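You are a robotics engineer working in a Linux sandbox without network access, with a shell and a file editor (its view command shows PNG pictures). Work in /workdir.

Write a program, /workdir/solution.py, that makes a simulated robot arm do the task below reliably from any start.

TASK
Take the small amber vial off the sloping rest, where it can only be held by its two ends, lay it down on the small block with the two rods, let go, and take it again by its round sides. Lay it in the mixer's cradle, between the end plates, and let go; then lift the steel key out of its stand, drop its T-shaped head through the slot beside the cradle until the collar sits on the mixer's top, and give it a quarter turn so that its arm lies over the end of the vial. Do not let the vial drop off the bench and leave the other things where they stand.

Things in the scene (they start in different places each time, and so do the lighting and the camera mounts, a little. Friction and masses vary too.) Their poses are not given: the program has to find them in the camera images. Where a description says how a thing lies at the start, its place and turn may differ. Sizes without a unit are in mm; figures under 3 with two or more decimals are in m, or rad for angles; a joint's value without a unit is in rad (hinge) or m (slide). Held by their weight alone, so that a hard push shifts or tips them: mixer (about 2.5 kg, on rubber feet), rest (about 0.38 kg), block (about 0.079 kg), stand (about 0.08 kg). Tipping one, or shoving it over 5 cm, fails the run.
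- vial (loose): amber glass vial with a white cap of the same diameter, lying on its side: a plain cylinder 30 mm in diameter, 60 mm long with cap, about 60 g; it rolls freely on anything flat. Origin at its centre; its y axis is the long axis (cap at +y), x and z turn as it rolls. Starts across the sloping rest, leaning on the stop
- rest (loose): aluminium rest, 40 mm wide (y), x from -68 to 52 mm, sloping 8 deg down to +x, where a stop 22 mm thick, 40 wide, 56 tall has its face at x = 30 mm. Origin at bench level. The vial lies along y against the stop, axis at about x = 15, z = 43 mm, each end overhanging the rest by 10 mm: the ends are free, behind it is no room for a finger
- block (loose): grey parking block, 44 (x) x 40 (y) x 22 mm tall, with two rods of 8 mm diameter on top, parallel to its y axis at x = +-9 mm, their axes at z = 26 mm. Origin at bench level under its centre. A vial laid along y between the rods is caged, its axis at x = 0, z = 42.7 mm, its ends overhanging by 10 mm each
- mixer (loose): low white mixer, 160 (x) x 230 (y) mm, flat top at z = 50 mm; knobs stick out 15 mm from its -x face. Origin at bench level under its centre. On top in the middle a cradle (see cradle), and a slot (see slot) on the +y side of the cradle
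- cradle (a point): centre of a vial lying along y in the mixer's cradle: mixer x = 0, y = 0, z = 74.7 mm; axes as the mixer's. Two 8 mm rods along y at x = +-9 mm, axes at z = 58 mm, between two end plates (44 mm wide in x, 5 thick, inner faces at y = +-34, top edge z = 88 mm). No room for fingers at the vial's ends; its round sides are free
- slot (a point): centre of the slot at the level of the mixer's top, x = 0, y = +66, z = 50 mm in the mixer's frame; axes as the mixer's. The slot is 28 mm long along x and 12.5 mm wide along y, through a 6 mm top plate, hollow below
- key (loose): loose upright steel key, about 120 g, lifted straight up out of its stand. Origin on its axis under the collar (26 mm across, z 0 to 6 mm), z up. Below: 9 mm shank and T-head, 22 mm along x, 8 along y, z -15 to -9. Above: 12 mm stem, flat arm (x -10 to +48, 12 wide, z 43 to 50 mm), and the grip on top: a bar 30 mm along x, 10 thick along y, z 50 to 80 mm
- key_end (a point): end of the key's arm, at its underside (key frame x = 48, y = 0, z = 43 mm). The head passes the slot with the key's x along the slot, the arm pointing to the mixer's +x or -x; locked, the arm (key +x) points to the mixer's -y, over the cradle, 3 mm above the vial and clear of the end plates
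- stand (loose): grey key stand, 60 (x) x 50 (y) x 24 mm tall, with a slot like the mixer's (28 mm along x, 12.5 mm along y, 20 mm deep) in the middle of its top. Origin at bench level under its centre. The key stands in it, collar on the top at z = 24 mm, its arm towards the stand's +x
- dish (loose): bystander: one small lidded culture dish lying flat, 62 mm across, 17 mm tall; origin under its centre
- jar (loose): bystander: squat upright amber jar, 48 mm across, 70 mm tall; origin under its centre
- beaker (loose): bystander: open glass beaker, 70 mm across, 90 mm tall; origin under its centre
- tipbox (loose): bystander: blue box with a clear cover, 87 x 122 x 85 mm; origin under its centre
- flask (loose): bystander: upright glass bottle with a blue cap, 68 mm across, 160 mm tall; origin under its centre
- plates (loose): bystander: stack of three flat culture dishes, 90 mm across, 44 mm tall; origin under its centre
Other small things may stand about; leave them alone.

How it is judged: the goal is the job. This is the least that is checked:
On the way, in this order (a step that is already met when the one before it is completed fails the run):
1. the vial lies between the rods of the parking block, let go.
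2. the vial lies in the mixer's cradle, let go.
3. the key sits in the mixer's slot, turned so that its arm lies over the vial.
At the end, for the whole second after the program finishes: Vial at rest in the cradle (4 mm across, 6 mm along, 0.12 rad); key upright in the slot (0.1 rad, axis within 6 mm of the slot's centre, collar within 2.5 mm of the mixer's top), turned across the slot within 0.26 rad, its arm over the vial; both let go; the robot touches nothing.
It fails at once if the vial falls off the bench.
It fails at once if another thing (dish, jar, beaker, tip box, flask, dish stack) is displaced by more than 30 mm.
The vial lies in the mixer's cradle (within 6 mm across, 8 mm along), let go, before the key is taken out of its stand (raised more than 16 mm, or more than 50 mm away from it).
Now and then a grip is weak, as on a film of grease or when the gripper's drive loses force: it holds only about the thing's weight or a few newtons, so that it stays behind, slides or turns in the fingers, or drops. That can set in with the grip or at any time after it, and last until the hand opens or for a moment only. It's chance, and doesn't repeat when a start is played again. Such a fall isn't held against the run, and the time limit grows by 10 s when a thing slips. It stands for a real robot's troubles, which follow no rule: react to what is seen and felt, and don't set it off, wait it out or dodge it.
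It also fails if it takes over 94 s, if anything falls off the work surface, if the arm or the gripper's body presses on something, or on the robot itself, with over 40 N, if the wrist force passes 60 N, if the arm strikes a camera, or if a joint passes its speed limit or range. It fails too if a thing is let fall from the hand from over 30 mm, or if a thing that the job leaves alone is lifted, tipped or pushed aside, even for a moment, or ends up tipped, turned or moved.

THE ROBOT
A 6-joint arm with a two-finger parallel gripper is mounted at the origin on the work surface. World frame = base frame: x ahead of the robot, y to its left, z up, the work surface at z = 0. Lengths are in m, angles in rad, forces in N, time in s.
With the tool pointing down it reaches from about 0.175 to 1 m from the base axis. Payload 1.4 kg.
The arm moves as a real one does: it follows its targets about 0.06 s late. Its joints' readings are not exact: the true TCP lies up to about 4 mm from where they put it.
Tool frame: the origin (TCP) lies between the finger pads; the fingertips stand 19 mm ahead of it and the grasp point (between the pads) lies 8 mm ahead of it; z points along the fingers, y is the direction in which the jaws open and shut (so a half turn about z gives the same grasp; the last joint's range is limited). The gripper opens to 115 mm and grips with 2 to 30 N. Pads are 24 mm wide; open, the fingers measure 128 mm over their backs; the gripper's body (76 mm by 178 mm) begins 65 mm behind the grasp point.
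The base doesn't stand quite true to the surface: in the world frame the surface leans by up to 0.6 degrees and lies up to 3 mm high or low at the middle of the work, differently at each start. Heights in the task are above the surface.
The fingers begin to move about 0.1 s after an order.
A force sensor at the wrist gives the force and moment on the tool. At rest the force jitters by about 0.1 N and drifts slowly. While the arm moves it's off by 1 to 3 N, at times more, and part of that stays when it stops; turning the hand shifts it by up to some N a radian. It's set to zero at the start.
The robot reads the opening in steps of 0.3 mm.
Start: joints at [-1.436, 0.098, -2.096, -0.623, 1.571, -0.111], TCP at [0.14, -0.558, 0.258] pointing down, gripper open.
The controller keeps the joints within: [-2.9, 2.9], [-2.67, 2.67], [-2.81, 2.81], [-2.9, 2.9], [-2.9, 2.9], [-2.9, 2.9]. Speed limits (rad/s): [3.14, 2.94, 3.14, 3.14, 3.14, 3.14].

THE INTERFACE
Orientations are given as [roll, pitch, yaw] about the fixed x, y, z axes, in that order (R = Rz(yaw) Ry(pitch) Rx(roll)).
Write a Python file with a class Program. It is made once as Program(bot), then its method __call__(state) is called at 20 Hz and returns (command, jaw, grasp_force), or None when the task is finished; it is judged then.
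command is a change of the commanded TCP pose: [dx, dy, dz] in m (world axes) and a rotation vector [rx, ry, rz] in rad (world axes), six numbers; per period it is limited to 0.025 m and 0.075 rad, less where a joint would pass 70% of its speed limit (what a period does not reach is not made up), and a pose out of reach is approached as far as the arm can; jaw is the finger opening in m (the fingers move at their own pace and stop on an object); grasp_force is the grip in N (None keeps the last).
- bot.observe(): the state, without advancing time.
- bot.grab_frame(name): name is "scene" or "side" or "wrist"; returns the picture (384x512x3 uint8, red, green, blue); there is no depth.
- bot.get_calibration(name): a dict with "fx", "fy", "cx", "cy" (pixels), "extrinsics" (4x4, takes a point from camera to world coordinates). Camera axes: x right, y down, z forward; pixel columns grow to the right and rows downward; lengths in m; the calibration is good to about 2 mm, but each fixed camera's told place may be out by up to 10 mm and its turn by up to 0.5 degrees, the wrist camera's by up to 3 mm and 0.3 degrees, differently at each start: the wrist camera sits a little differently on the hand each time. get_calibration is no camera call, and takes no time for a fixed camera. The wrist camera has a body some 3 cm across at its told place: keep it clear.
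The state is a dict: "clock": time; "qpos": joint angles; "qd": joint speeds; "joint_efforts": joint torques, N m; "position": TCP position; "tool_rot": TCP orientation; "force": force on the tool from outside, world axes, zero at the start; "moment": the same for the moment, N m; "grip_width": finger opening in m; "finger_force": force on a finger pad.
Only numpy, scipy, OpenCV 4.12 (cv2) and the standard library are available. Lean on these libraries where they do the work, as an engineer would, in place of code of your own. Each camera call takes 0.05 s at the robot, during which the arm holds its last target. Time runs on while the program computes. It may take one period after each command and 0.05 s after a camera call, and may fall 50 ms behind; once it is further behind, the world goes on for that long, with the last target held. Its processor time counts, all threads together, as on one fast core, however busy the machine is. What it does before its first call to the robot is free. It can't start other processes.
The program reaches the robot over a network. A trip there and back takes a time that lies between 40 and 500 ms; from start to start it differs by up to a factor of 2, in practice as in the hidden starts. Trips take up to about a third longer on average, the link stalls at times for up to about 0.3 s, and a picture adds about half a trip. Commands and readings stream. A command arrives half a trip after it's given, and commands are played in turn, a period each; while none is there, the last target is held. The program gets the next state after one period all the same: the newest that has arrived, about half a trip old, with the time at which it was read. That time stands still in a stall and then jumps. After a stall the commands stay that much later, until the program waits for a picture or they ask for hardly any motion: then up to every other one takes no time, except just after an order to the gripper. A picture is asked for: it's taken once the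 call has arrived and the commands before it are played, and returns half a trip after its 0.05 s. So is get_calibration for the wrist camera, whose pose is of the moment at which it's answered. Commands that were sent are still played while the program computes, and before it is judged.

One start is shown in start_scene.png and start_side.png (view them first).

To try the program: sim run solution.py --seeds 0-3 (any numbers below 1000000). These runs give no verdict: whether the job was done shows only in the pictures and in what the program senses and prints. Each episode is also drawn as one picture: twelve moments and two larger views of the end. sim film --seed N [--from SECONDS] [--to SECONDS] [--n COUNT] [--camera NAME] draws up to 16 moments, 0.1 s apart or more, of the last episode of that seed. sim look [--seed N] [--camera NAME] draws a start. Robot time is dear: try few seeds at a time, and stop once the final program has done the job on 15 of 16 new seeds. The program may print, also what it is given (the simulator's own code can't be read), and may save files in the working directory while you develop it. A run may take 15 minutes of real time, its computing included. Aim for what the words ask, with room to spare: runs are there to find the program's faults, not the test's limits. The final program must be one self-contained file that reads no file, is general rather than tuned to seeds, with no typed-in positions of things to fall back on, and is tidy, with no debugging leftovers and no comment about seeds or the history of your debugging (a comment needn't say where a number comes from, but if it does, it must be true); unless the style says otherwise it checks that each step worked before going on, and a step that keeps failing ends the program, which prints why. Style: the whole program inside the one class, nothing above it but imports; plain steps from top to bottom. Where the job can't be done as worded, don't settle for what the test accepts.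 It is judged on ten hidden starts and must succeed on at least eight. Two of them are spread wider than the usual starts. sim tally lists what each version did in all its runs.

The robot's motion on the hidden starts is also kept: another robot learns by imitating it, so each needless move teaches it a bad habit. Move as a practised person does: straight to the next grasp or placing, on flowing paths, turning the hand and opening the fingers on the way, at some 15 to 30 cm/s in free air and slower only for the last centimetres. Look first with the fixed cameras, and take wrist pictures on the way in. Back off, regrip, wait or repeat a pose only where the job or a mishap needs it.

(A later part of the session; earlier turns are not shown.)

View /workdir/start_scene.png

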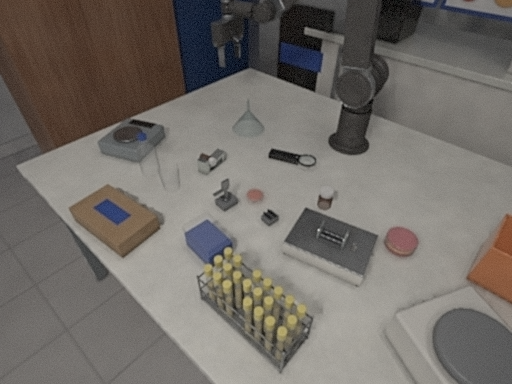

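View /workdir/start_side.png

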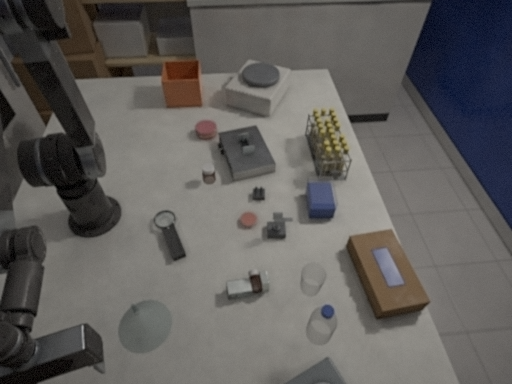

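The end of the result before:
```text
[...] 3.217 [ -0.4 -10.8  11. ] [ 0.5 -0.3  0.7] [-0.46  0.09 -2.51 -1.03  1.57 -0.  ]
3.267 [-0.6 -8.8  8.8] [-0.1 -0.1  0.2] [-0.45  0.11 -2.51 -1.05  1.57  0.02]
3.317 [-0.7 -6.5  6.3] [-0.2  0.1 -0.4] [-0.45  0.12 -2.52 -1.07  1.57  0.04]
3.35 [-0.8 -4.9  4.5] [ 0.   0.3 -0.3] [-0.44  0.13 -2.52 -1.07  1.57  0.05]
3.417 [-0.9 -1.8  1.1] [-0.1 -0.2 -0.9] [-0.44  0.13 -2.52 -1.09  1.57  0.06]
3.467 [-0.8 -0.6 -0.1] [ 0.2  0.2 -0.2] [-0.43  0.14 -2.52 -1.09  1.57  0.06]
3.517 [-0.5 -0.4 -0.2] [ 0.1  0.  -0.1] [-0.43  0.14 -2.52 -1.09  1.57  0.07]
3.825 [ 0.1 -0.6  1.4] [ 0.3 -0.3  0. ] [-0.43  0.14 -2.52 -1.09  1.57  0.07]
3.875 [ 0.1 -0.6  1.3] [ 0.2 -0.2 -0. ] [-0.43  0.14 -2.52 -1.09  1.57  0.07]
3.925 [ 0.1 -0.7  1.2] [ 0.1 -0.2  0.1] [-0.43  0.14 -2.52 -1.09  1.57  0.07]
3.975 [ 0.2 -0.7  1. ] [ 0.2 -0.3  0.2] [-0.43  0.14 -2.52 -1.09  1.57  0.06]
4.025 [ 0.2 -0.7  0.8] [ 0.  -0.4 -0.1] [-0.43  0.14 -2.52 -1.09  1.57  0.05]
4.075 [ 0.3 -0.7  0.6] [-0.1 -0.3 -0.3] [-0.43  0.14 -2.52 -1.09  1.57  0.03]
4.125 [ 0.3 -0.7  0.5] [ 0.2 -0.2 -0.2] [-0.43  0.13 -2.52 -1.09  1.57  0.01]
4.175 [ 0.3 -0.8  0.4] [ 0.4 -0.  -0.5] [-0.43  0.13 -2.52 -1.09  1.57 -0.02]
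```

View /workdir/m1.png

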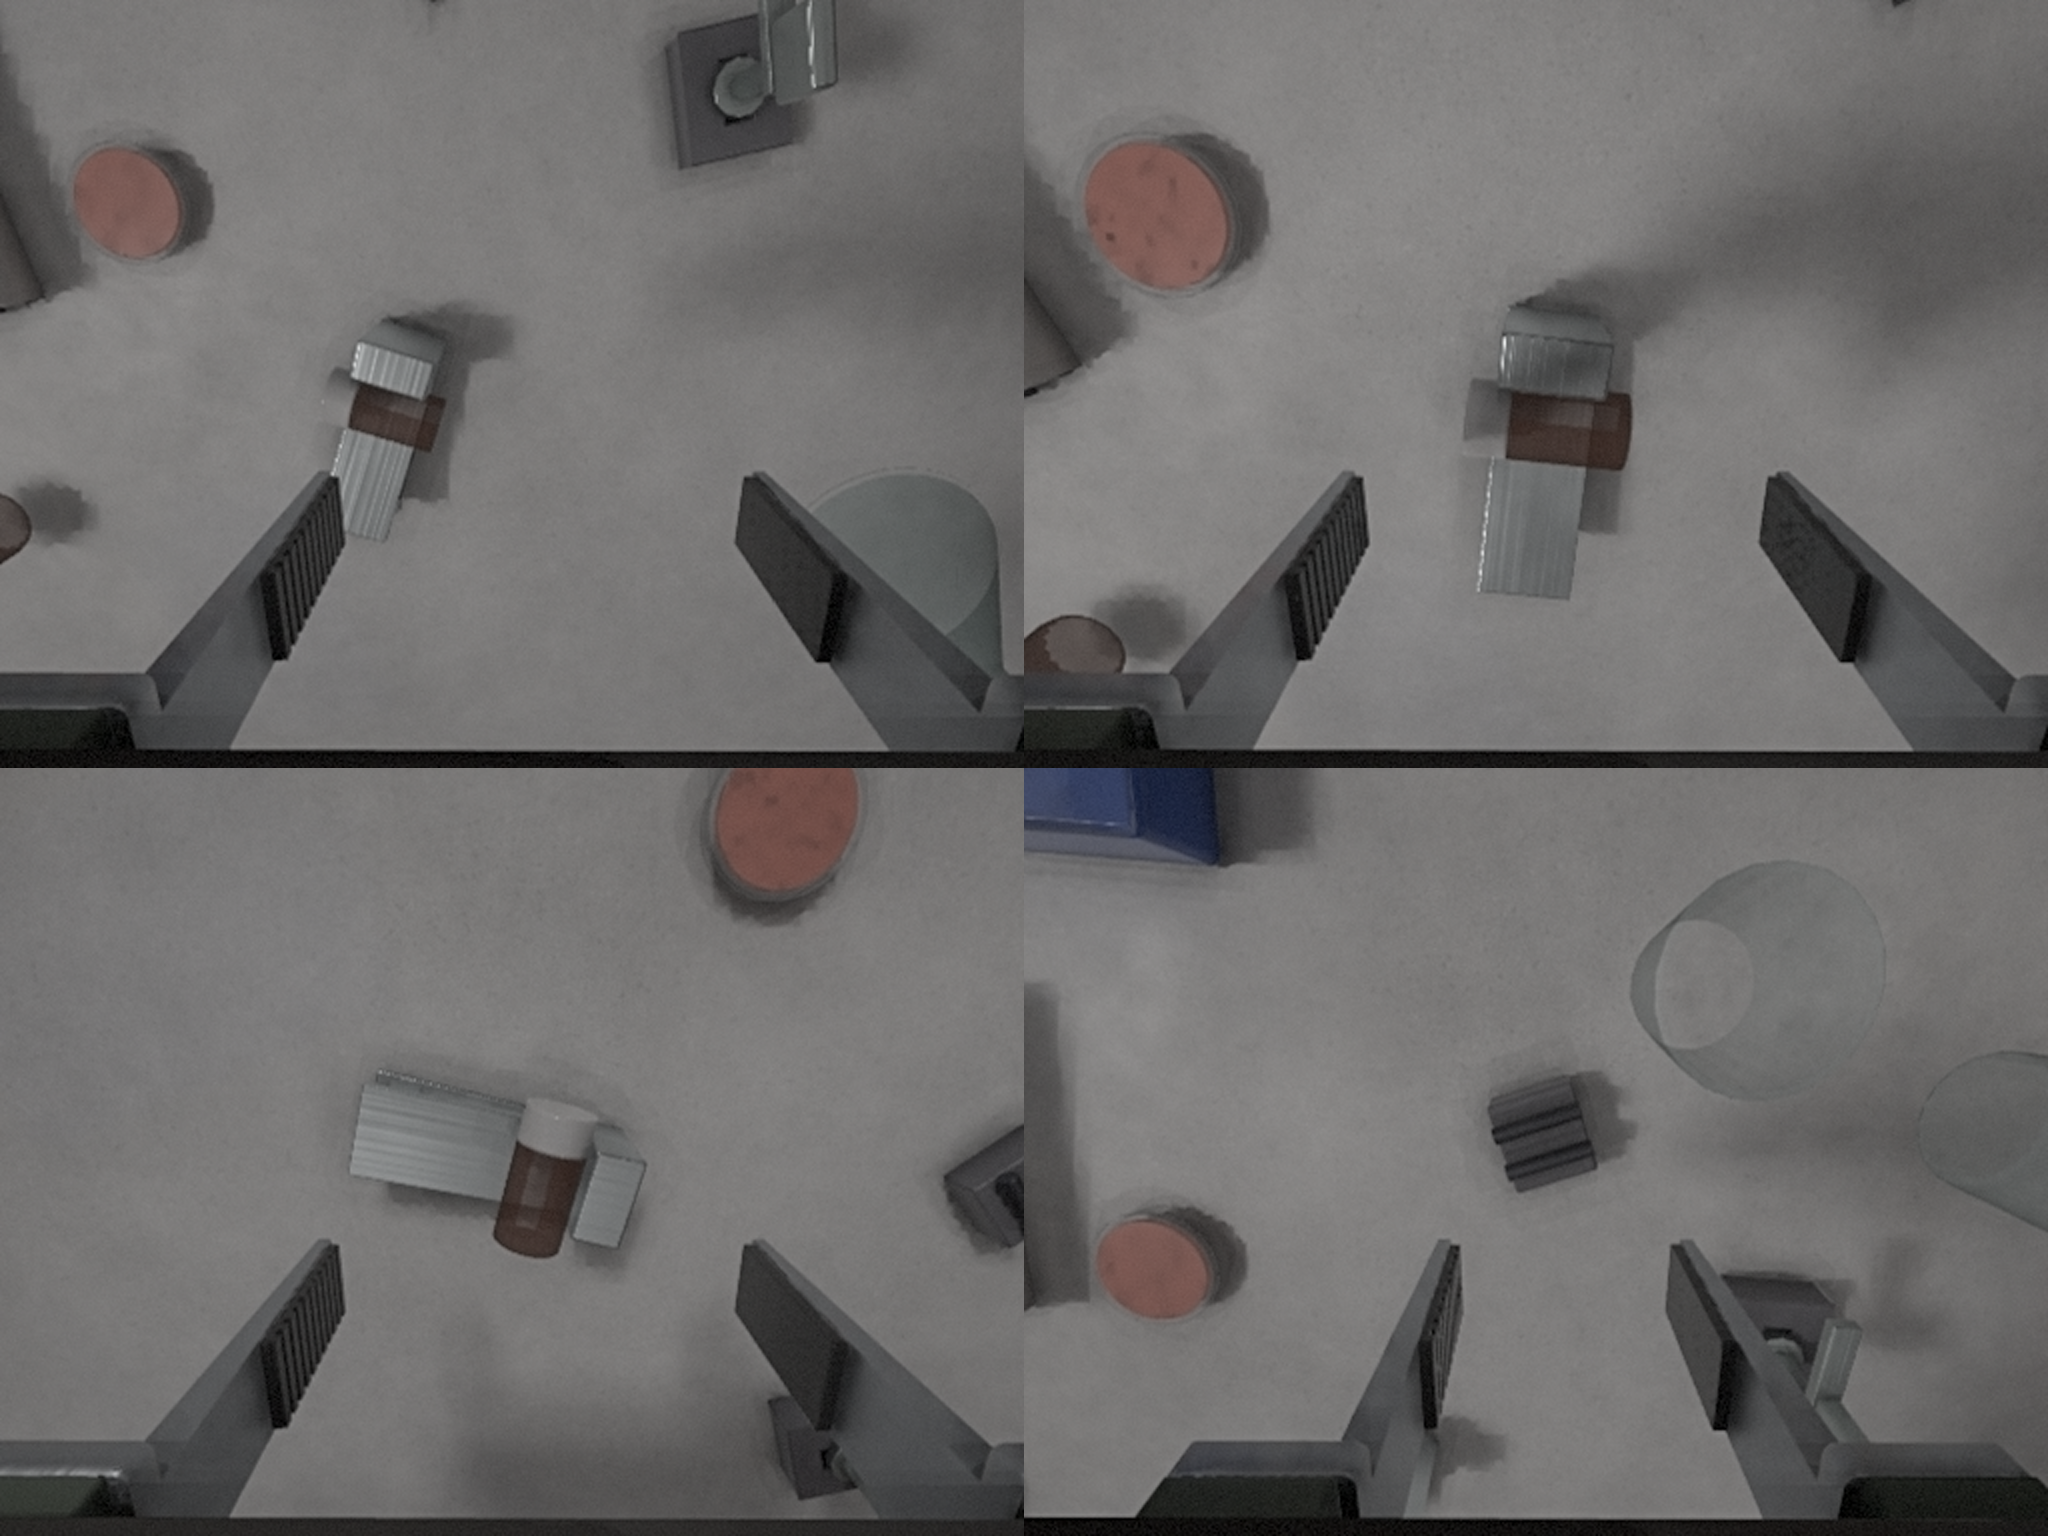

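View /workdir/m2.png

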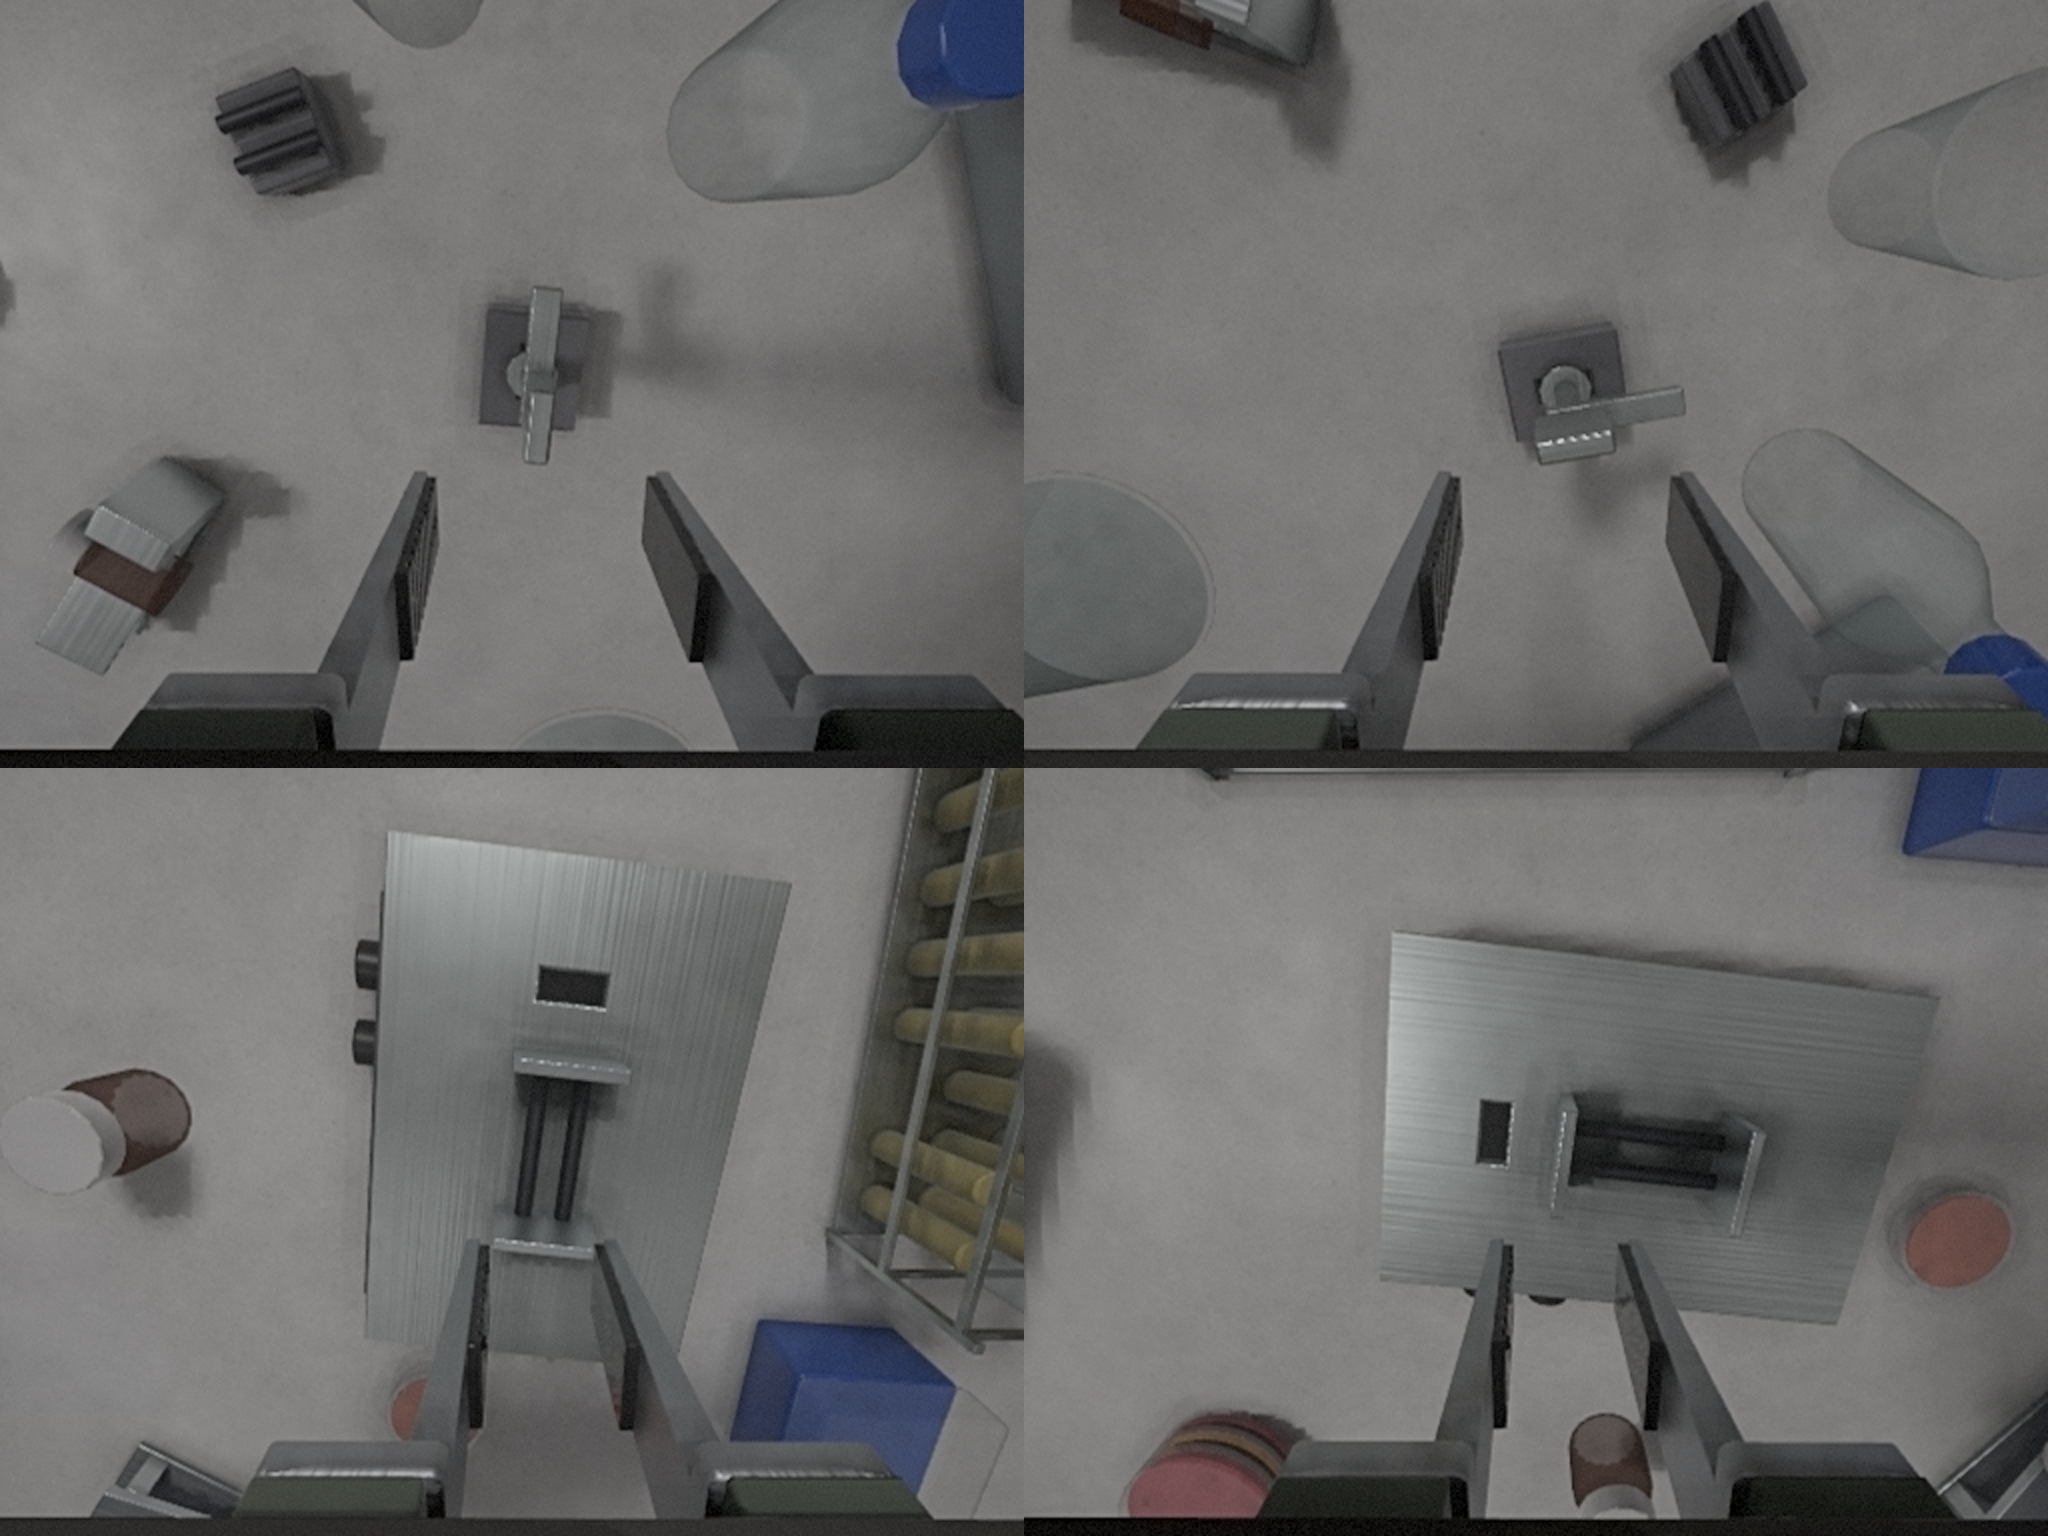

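```bash
cd /workdir; cat > dev/vis.py <<'E'
import itertools
from types import SimpleNamespace
import cv2
import numpy as np
from scipy.spatial import ConvexHull
from scipy.spatial.transform import Rotation


class Vision:
    @staticmethod
    def pose(position=(0, 0, 0), yaw=0.0, pitch=0.0, roll=0.0):
        matrix = np.eye(4)
        matrix[:3, :3] = Rotation.from_euler("xyz", [roll, pitch, yaw]).as_matrix()
        matrix[:3, 3] = position
        return matrix

    @staticmethod
    def yaw_of(pose):
        return np.arctan2(pose[1, 0], pose[0, 0])

    @staticmethod
    def apply(pose, points):
        return np.asarray(points) @ pose[:3, :3].T + pose[:3, 3]

    @staticmethod
    def box(x, y, z):
        return np.array(list(itertools.product(x, y, z))) / 1000

    @staticmethod
    def cylinder(start, end, radius):
        turn = np.linspace(0, 2 * np.pi, 24, endpoint=False)
        across = np.linalg.svd([np.subtract(end, start)])[2][1:]
        ring = radius * np.c_[np.cos(turn), np.sin(turn)] @ across
        return np.vstack([ring + start, ring + end]) / 1000

    @staticmethod
    def model(solids, spacing=0.003):
        rows, planes, run = [], [], 0.5
        for corners in solids:
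            hull = ConvexHull(corners)
            planes.append(np.unique(hull.equations.round(6), axis=0))
            for face, k in np.ndindex(hull.neighbors.shape):
                other = hull.neighbors[face, k]
                normals = hull.equations[[face, other], :3]
                if other < face or normals[0] @ normals[1] > 0.999:
                    continue
                a, b = corners[np.delete(hull.simplices[face], k)]
                length = np.linalg.norm(b - a)
                count = int(run + length / spacing) - int(run)
                run += length / spacing
                rows += [[a + (b - a) * (i + 0.5) / count, (b - a) / length, *normals] for i in range(count)]
        rows = np.array(rows)
        return SimpleNamespace(points=rows[:, 0], along=rows[:, 1], normals=rows[:, 2:],
                               sharp=np.sum(rows[:, 2] * rows[:, 3], axis=1) < 0.7, planes=np.vstack(planes),
                               first_plane=np.cumsum([0] + [len(p) for p in planes[:-1]]))

    def build_models(self):
        box, cyl = self.box, self.cylinder
        vial = [cyl((0, -30, 0), (0, 15, 0), 15), cyl((0, 15, 0), (0, 30, 0), 15)]
        ramp = np.array([(x, y, 27.85 - 0.1405 * (x - 15) - t) for x in (-68, 30) for y in (-20, 20) for t in (0, 6)]) / 1000
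        rest = [ramp, box((30, 52), (-20, 20), (0, 56))]
        key = [box((-11, 11), (-4, 4), (-15, -9)), cyl((0, 0, -9), (0, 0, 0), 4.5), cyl((0, 0, 0), (0, 0, 6), 13),
               cyl((0, 0, 6), (0, 0, 43), 6), box((-10, 48), (-6, 6), (43, 50)), box((-15, 15), (-5, 5), (50, 80))]
        stand = [box((-30, 30), (-25, 25), (0, 24))]
        block = [box((-22, 22), (-20, 20), (0, 22))] + [cyl((x, -20, 26), (x, 20, 26), 4) for x in (-9, 9)]
        mixer = [box((-80, 80), (-115, 115), (4, 50)), box((-14, 14), (59.75, 72.25), (49.9, 50.1)),
                 box((-22, 22), (34, 39), (50, 88)), box((-22, 22), (-39, -34), (50, 88))]
        mixer += [cyl((x, -34, 58), (x, 34, 58), 4) for x in (-9, 9)]
        self.models = {k: self.model(v) for k, v in dict(
            vial=vial, key=key, block=block, mixer=mixer,
            rest=rest + [s + (0.015, 0, 0.043) for s in vial],
            stand=stand + [s + (0, 0, 0.024) for s in key[2:]]).items()}

    def hidden(self, model, pose, points, eye):
        inverse = np.linalg.inv(pose)
        points, eye = self.apply(inverse, points), self.apply(inverse, eye)
        height = points @ model.planes[:, :3].T + model.planes[:, 3] + 0.0003
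        rate = (eye - points) @ model.planes[:, :3].T + 1e-12
        crossing = -height / rate
        enter = np.maximum.reduceat(np.where(rate < 0, crossing, 0), model.first_plane, axis=1)
        leave = np.minimum.reduceat(np.where(rate > 0, crossing, 1), model.first_plane, axis=1)
        return (np.maximum(enter, 0) < leave).any(axis=1)

    def outline(self, model, pose, view):
        eye = view.pose[:3, 3]
        sight = self.apply(np.linalg.inv(pose), eye) - model.points
        facing = np.einsum("nij,nj->ni", model.normals, sight) > 0
        keep = np.flatnonzero((facing[:, 0] != facing[:, 1]) | (model.sharp & facing[:, 0]))
        points = self.apply(pose, model.points[keep])
        seen = ~self.hidden(model, pose, points, eye)
        for other, other_pose in view.blockers:
            seen &= ~self.hidden(other, other_pose, points, eye)
        return model.points[keep[seen]], model.along[keep[seen]]

    def project(self, view, points):
        rays = (points - view.pose[:3, 3]) @ view.pose[:3, :3] @ view.lens.T
        return rays[..., :2] / rays[..., 2:]

    def edge_pixels(self, view, pose, points, along):
        pixels = self.project(view, self.apply(pose, points))
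        tangent = self.project(view, self.apply(pose, points + 1e-4 * along)) - pixels
        return pixels, tangent[:, ::-1] * (1, -1) / np.linalg.norm(tangent, axis=1, keepdims=True)

    def make_view(self, image, calibration, pose, blockers=()):
        lens = np.array([[calibration["fx"], 0, calibration["cx"]], [0, calibration["fy"], calibration["cy"]], [0, 0, 1]])
        colour = cv2.GaussianBlur(image.astype(np.float32), (0, 0), 0.8)
        light = cv2.log(cv2.cvtColor(colour, cv2.COLOR_RGB2GRAY) + 30)
        red = cv2.GaussianBlur(cv2.log((colour[..., 0] + 30) / (colour[..., 1] + 30)), (0, 0), 0.8)
        both = cv2.merge([light, red])
        slope = cv2.merge([cv2.Sobel(both, -1, 1, 0, scale=1 / 8), cv2.Sobel(both, -1, 0, 1, scale=1 / 8)])
        return SimpleNamespace(image=image, lens=lens, pose=pose, light=light, red=red, slope=slope, blockers=list(blockers))

    def edge_maps(self, view):
        gx, gy = view.slope[..., 0], view.slope[..., 2]
        size = cv2.magnitude(gx, gy)
        strength = size * size / (size * size + 0.02 ** 2)
        angle = 2 * cv2.phase(gx, gy)
        c, s = cv2.polarToCart(strength, angle)
        return c, s

    def scores(self, model, view, poses, shifts, count, blur):
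        """Edge agreement for every pose (rows), moved by every shift (columns)."""
        maps = cv2.GaussianBlur(cv2.merge(self.edge_maps(view)), (0, 0), blur)
        to_pixels = (view.pose[:3, :3] @ view.lens.T)
        moved = (shifts @ to_pixels).astype(np.float32).T
        table = []
        for pose in poses:
            points, along = self.outline(model, pose, view)
            pick = np.linspace(0, len(points) - 1, count).astype(int)
            points, along = points[pick], along[pick]
            normal = self.edge_pixels(view, pose, points, along)[1]
            rays = ((self.apply(pose, points) - view.pose[:3, 3]) @ to_pixels).astype(np.float32)
            u, v, w = (rays[:, k, None] + moved[k] for k in range(3))
            found = cv2.remap(maps, u / w, v / w, cv2.INTER_NEAREST)
            wanted = np.c_[normal[:, 0] ** 2 - normal[:, 1] ** 2, 2 * normal[:, 0] * normal[:, 1]].astype(np.float32)
            table.append((wanted[:, 0] @ found[..., 0] + wanted[:, 1] @ found[..., 1]) / count)
        return np.array(table)

    @staticmethod
    def nudge(pose, step):
        """The pose moved by a six-vector in its own frame."""
        change = np.eye(4)
        change[:3, :3] = Rotation.from_rotvec(step[3:]).as_matrix()
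        change[:3, 3] = step[:3]
        return pose @ change

    def fit(self, model, views, guess, spread, reaches=(4, 3, 2, 1.5, 1.5)):
        step, spread = np.zeros(6), np.array(spread, float)
        outlines = [self.outline(model, guess, view) for view in views]
        for reach in reaches:
            pose, rows, gaps, weights = self.nudge(guess, step), [], [], []
            offsets = np.arange(-2 * reach, 2 * reach + 0.1, 0.5)
            for view, (points, along) in zip(views, outlines):
                pixels, normal = self.edge_pixels(view, pose, points, along)
                inside = np.all((pixels > 4) & (pixels < (507, 365)), axis=1)
                points, pixels, normal = points[inside], pixels[inside], normal[inside]
                line = (pixels[:, None] + offsets[:, None] * normal[:, None]).astype(np.float32)
                slope = cv2.remap(view.slope, line, None, cv2.INTER_LINEAR)
                profile = np.linalg.norm(slope[..., :2] * normal[:, None, :1] + slope[..., 2:] * normal[:, None, 1:], axis=2)
                left, mid, right = profile[:, :-2], profile[:, 1:-1], profile[:, 2:]
                merit = ((mid >= left) & (mid > right)) * mid ** 2 / (mid ** 2 + 0.025 ** 2) * np.exp(-0.5 * (offsets[1:-1] / reach) ** 2)
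                best = (np.arange(len(points)), merit.argmax(axis=1))
                gap = offsets[1:-1][best[1]] + 0.25 * (right - left)[best] / ((2 * mid - left - right)[best] + 1e-9)
                gaps.append(np.where(merit[best] > 0, gap, 0))
                weights.append(merit[best])
                rows.append(np.transpose([np.sum(normal * (self.project(view, self.apply(self.nudge(pose, 1e-5 * e), points)) - pixels), axis=1) / 1e-5
                                          for e in np.eye(6)]))
            rows, gaps, weights = np.vstack(rows), np.concatenate(gaps), np.concatenate(weights)
            change = np.zeros(6)
            for _ in range(4):
                robust = weights / (1 + ((gaps - rows @ change) / (0.5 * reach)) ** 2) / 1.5 ** 2
                change = np.linalg.solve(rows.T * robust @ rows + np.diag(spread ** -2), rows.T @ (robust * gaps) - step / spread ** 2)
            step += change
        self.dbg = (gaps, weights)
        return self.nudge(guess, step), weights.mean()

def draw(V, view, items, scale=3, crop=None):
    im = cv2.resize(view.image[:, :, ::-1], None, fx=scale, fy=scale, interpolation=cv2.INTER_CUBIC)
    im = cv2.convertScaleAbs(im, alpha=1.4)
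    for model, pose in items:
        p, a = V.outline(model, pose, view)
        px = V.project(view, V.apply(pose, p))
        for u, v in (px + .5) * scale - .5:
            if abs(u)<1e4 and abs(v)<1e4: cv2.circle(im, (int(round(u)), int(round(v))), 1, (0, 255, 0), -1)
    if crop:
        c = ((px.min(0) + px.max(0)) / 2 * scale).astype(int)
        im = cv2.getRectSubPix(im, (crop, crop), (float(c[0]), float(c[1])))
    return im
E
cat > dev/t1.py <<'E'
import sys;sys.path.insert(0,'dev')
from vis import *
import pickle,time
V=Vision();V.build_models()
vs,l=pickle.load(open('data/tour_13.pkl','rb'))
views=[V.make_view(im,c,c['extrinsics']) for im,c,st in vs]
G=dict(rest=(.405,-.115,-.5),block=(.622,-.224,.3),stand=(.517,-.333,0),mixer=(.623,.146,-.1))
out=[]
for name,idx in [('rest',[0,1,2]),('block',[3,4,5]),('stand',[4,5]),('mixer',[6,7])]:
  for i in idx:
    x,y,w=G[name];t=time.process_time()
    poses=[V.pose((x,y,0),w+d) for d in np.arange(-.3,.31,.05)]
    g=np.arange(-.03,.031,.002);sh=np.array([(a,b,0) for a in g for b in g])
    S=V.scores(V.models[name],views[i],poses,sh,120,1.0)
    a,b=np.unravel_index(S.argmax(),S.shape);P=poses[a].copy();P[:3,3]+=sh[b]
    t1=time.process_time()
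    F,q=V.fit(V.models[name],[views[i]],P,[.005,.005,.004,.01,.01,.1])
    print(name,i,S.max().round(2),(F[:3,3]*1000).round(1),np.degrees(Rotation.from_matrix(F[:3,:3]).as_euler('xyz')).round(2),round(q,2),round(t1-t,3),round(time.process_time()-t1,3))
    out.append(draw(V,views[i],[(V.models[name],F)],4 if name!='mixer' else 2,640))
out+=[out[0]*0]*2
cv2.imwrite('m1.png',np.vstack([np.hstack(out[i:i+3]) for i in range(0,12,3)]))
E
OMP_NUM_THREADS=1 python3 dev/t1.py
```

View /workdir/m1.png

```text
rest 0 0.5 [ 411.4 -114.4   -2.1] [  0.39   0.15 -35.13] 0.7 0.029 0.006
rest 1 0.49 [ 411.  -114.1   -0.9] [  0.13   0.12 -34.63] 0.74 0.031 0.005
rest 2 0.5 [ 415.3 -117.    -2.7] [  0.4   -0.45 -35.46] 0.67 0.028 0.005
block 3 0.6 [ 6.329e+02 -2.216e+02 -3.000e-01] [-0.08 -0.09 18.02] 0.84 0.024 0.004
block 4 0.53 [ 634.5 -218.    -5.1] [-0.04 -0.03 18.1 ] 0.73 0.021 0.004
block 5 0.52 [ 634.7 -222.1    0.8] [ 0.   -0.04 18.51] 0.67 0.021 0.004
stand 4 0.44 [ 5.225e+02 -3.376e+02  4.000e-01] [-0.21  0.08 -4.79] 0.71 0.023 0.005
stand 5 0.52 [ 524.8 -338.1    1.3] [-0.13  0.15 -5.02] 0.76 0.021 0.005
mixer 6 0.39 [632.1 159.7   3.2] [ 0.25 -0.51 -6.61] 0.73 0.026 0.008
mixer 7 0.41 [628.7 158.7   3. ] [-0.1   0.02 -6.56] 0.74 0.026 0.009
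```

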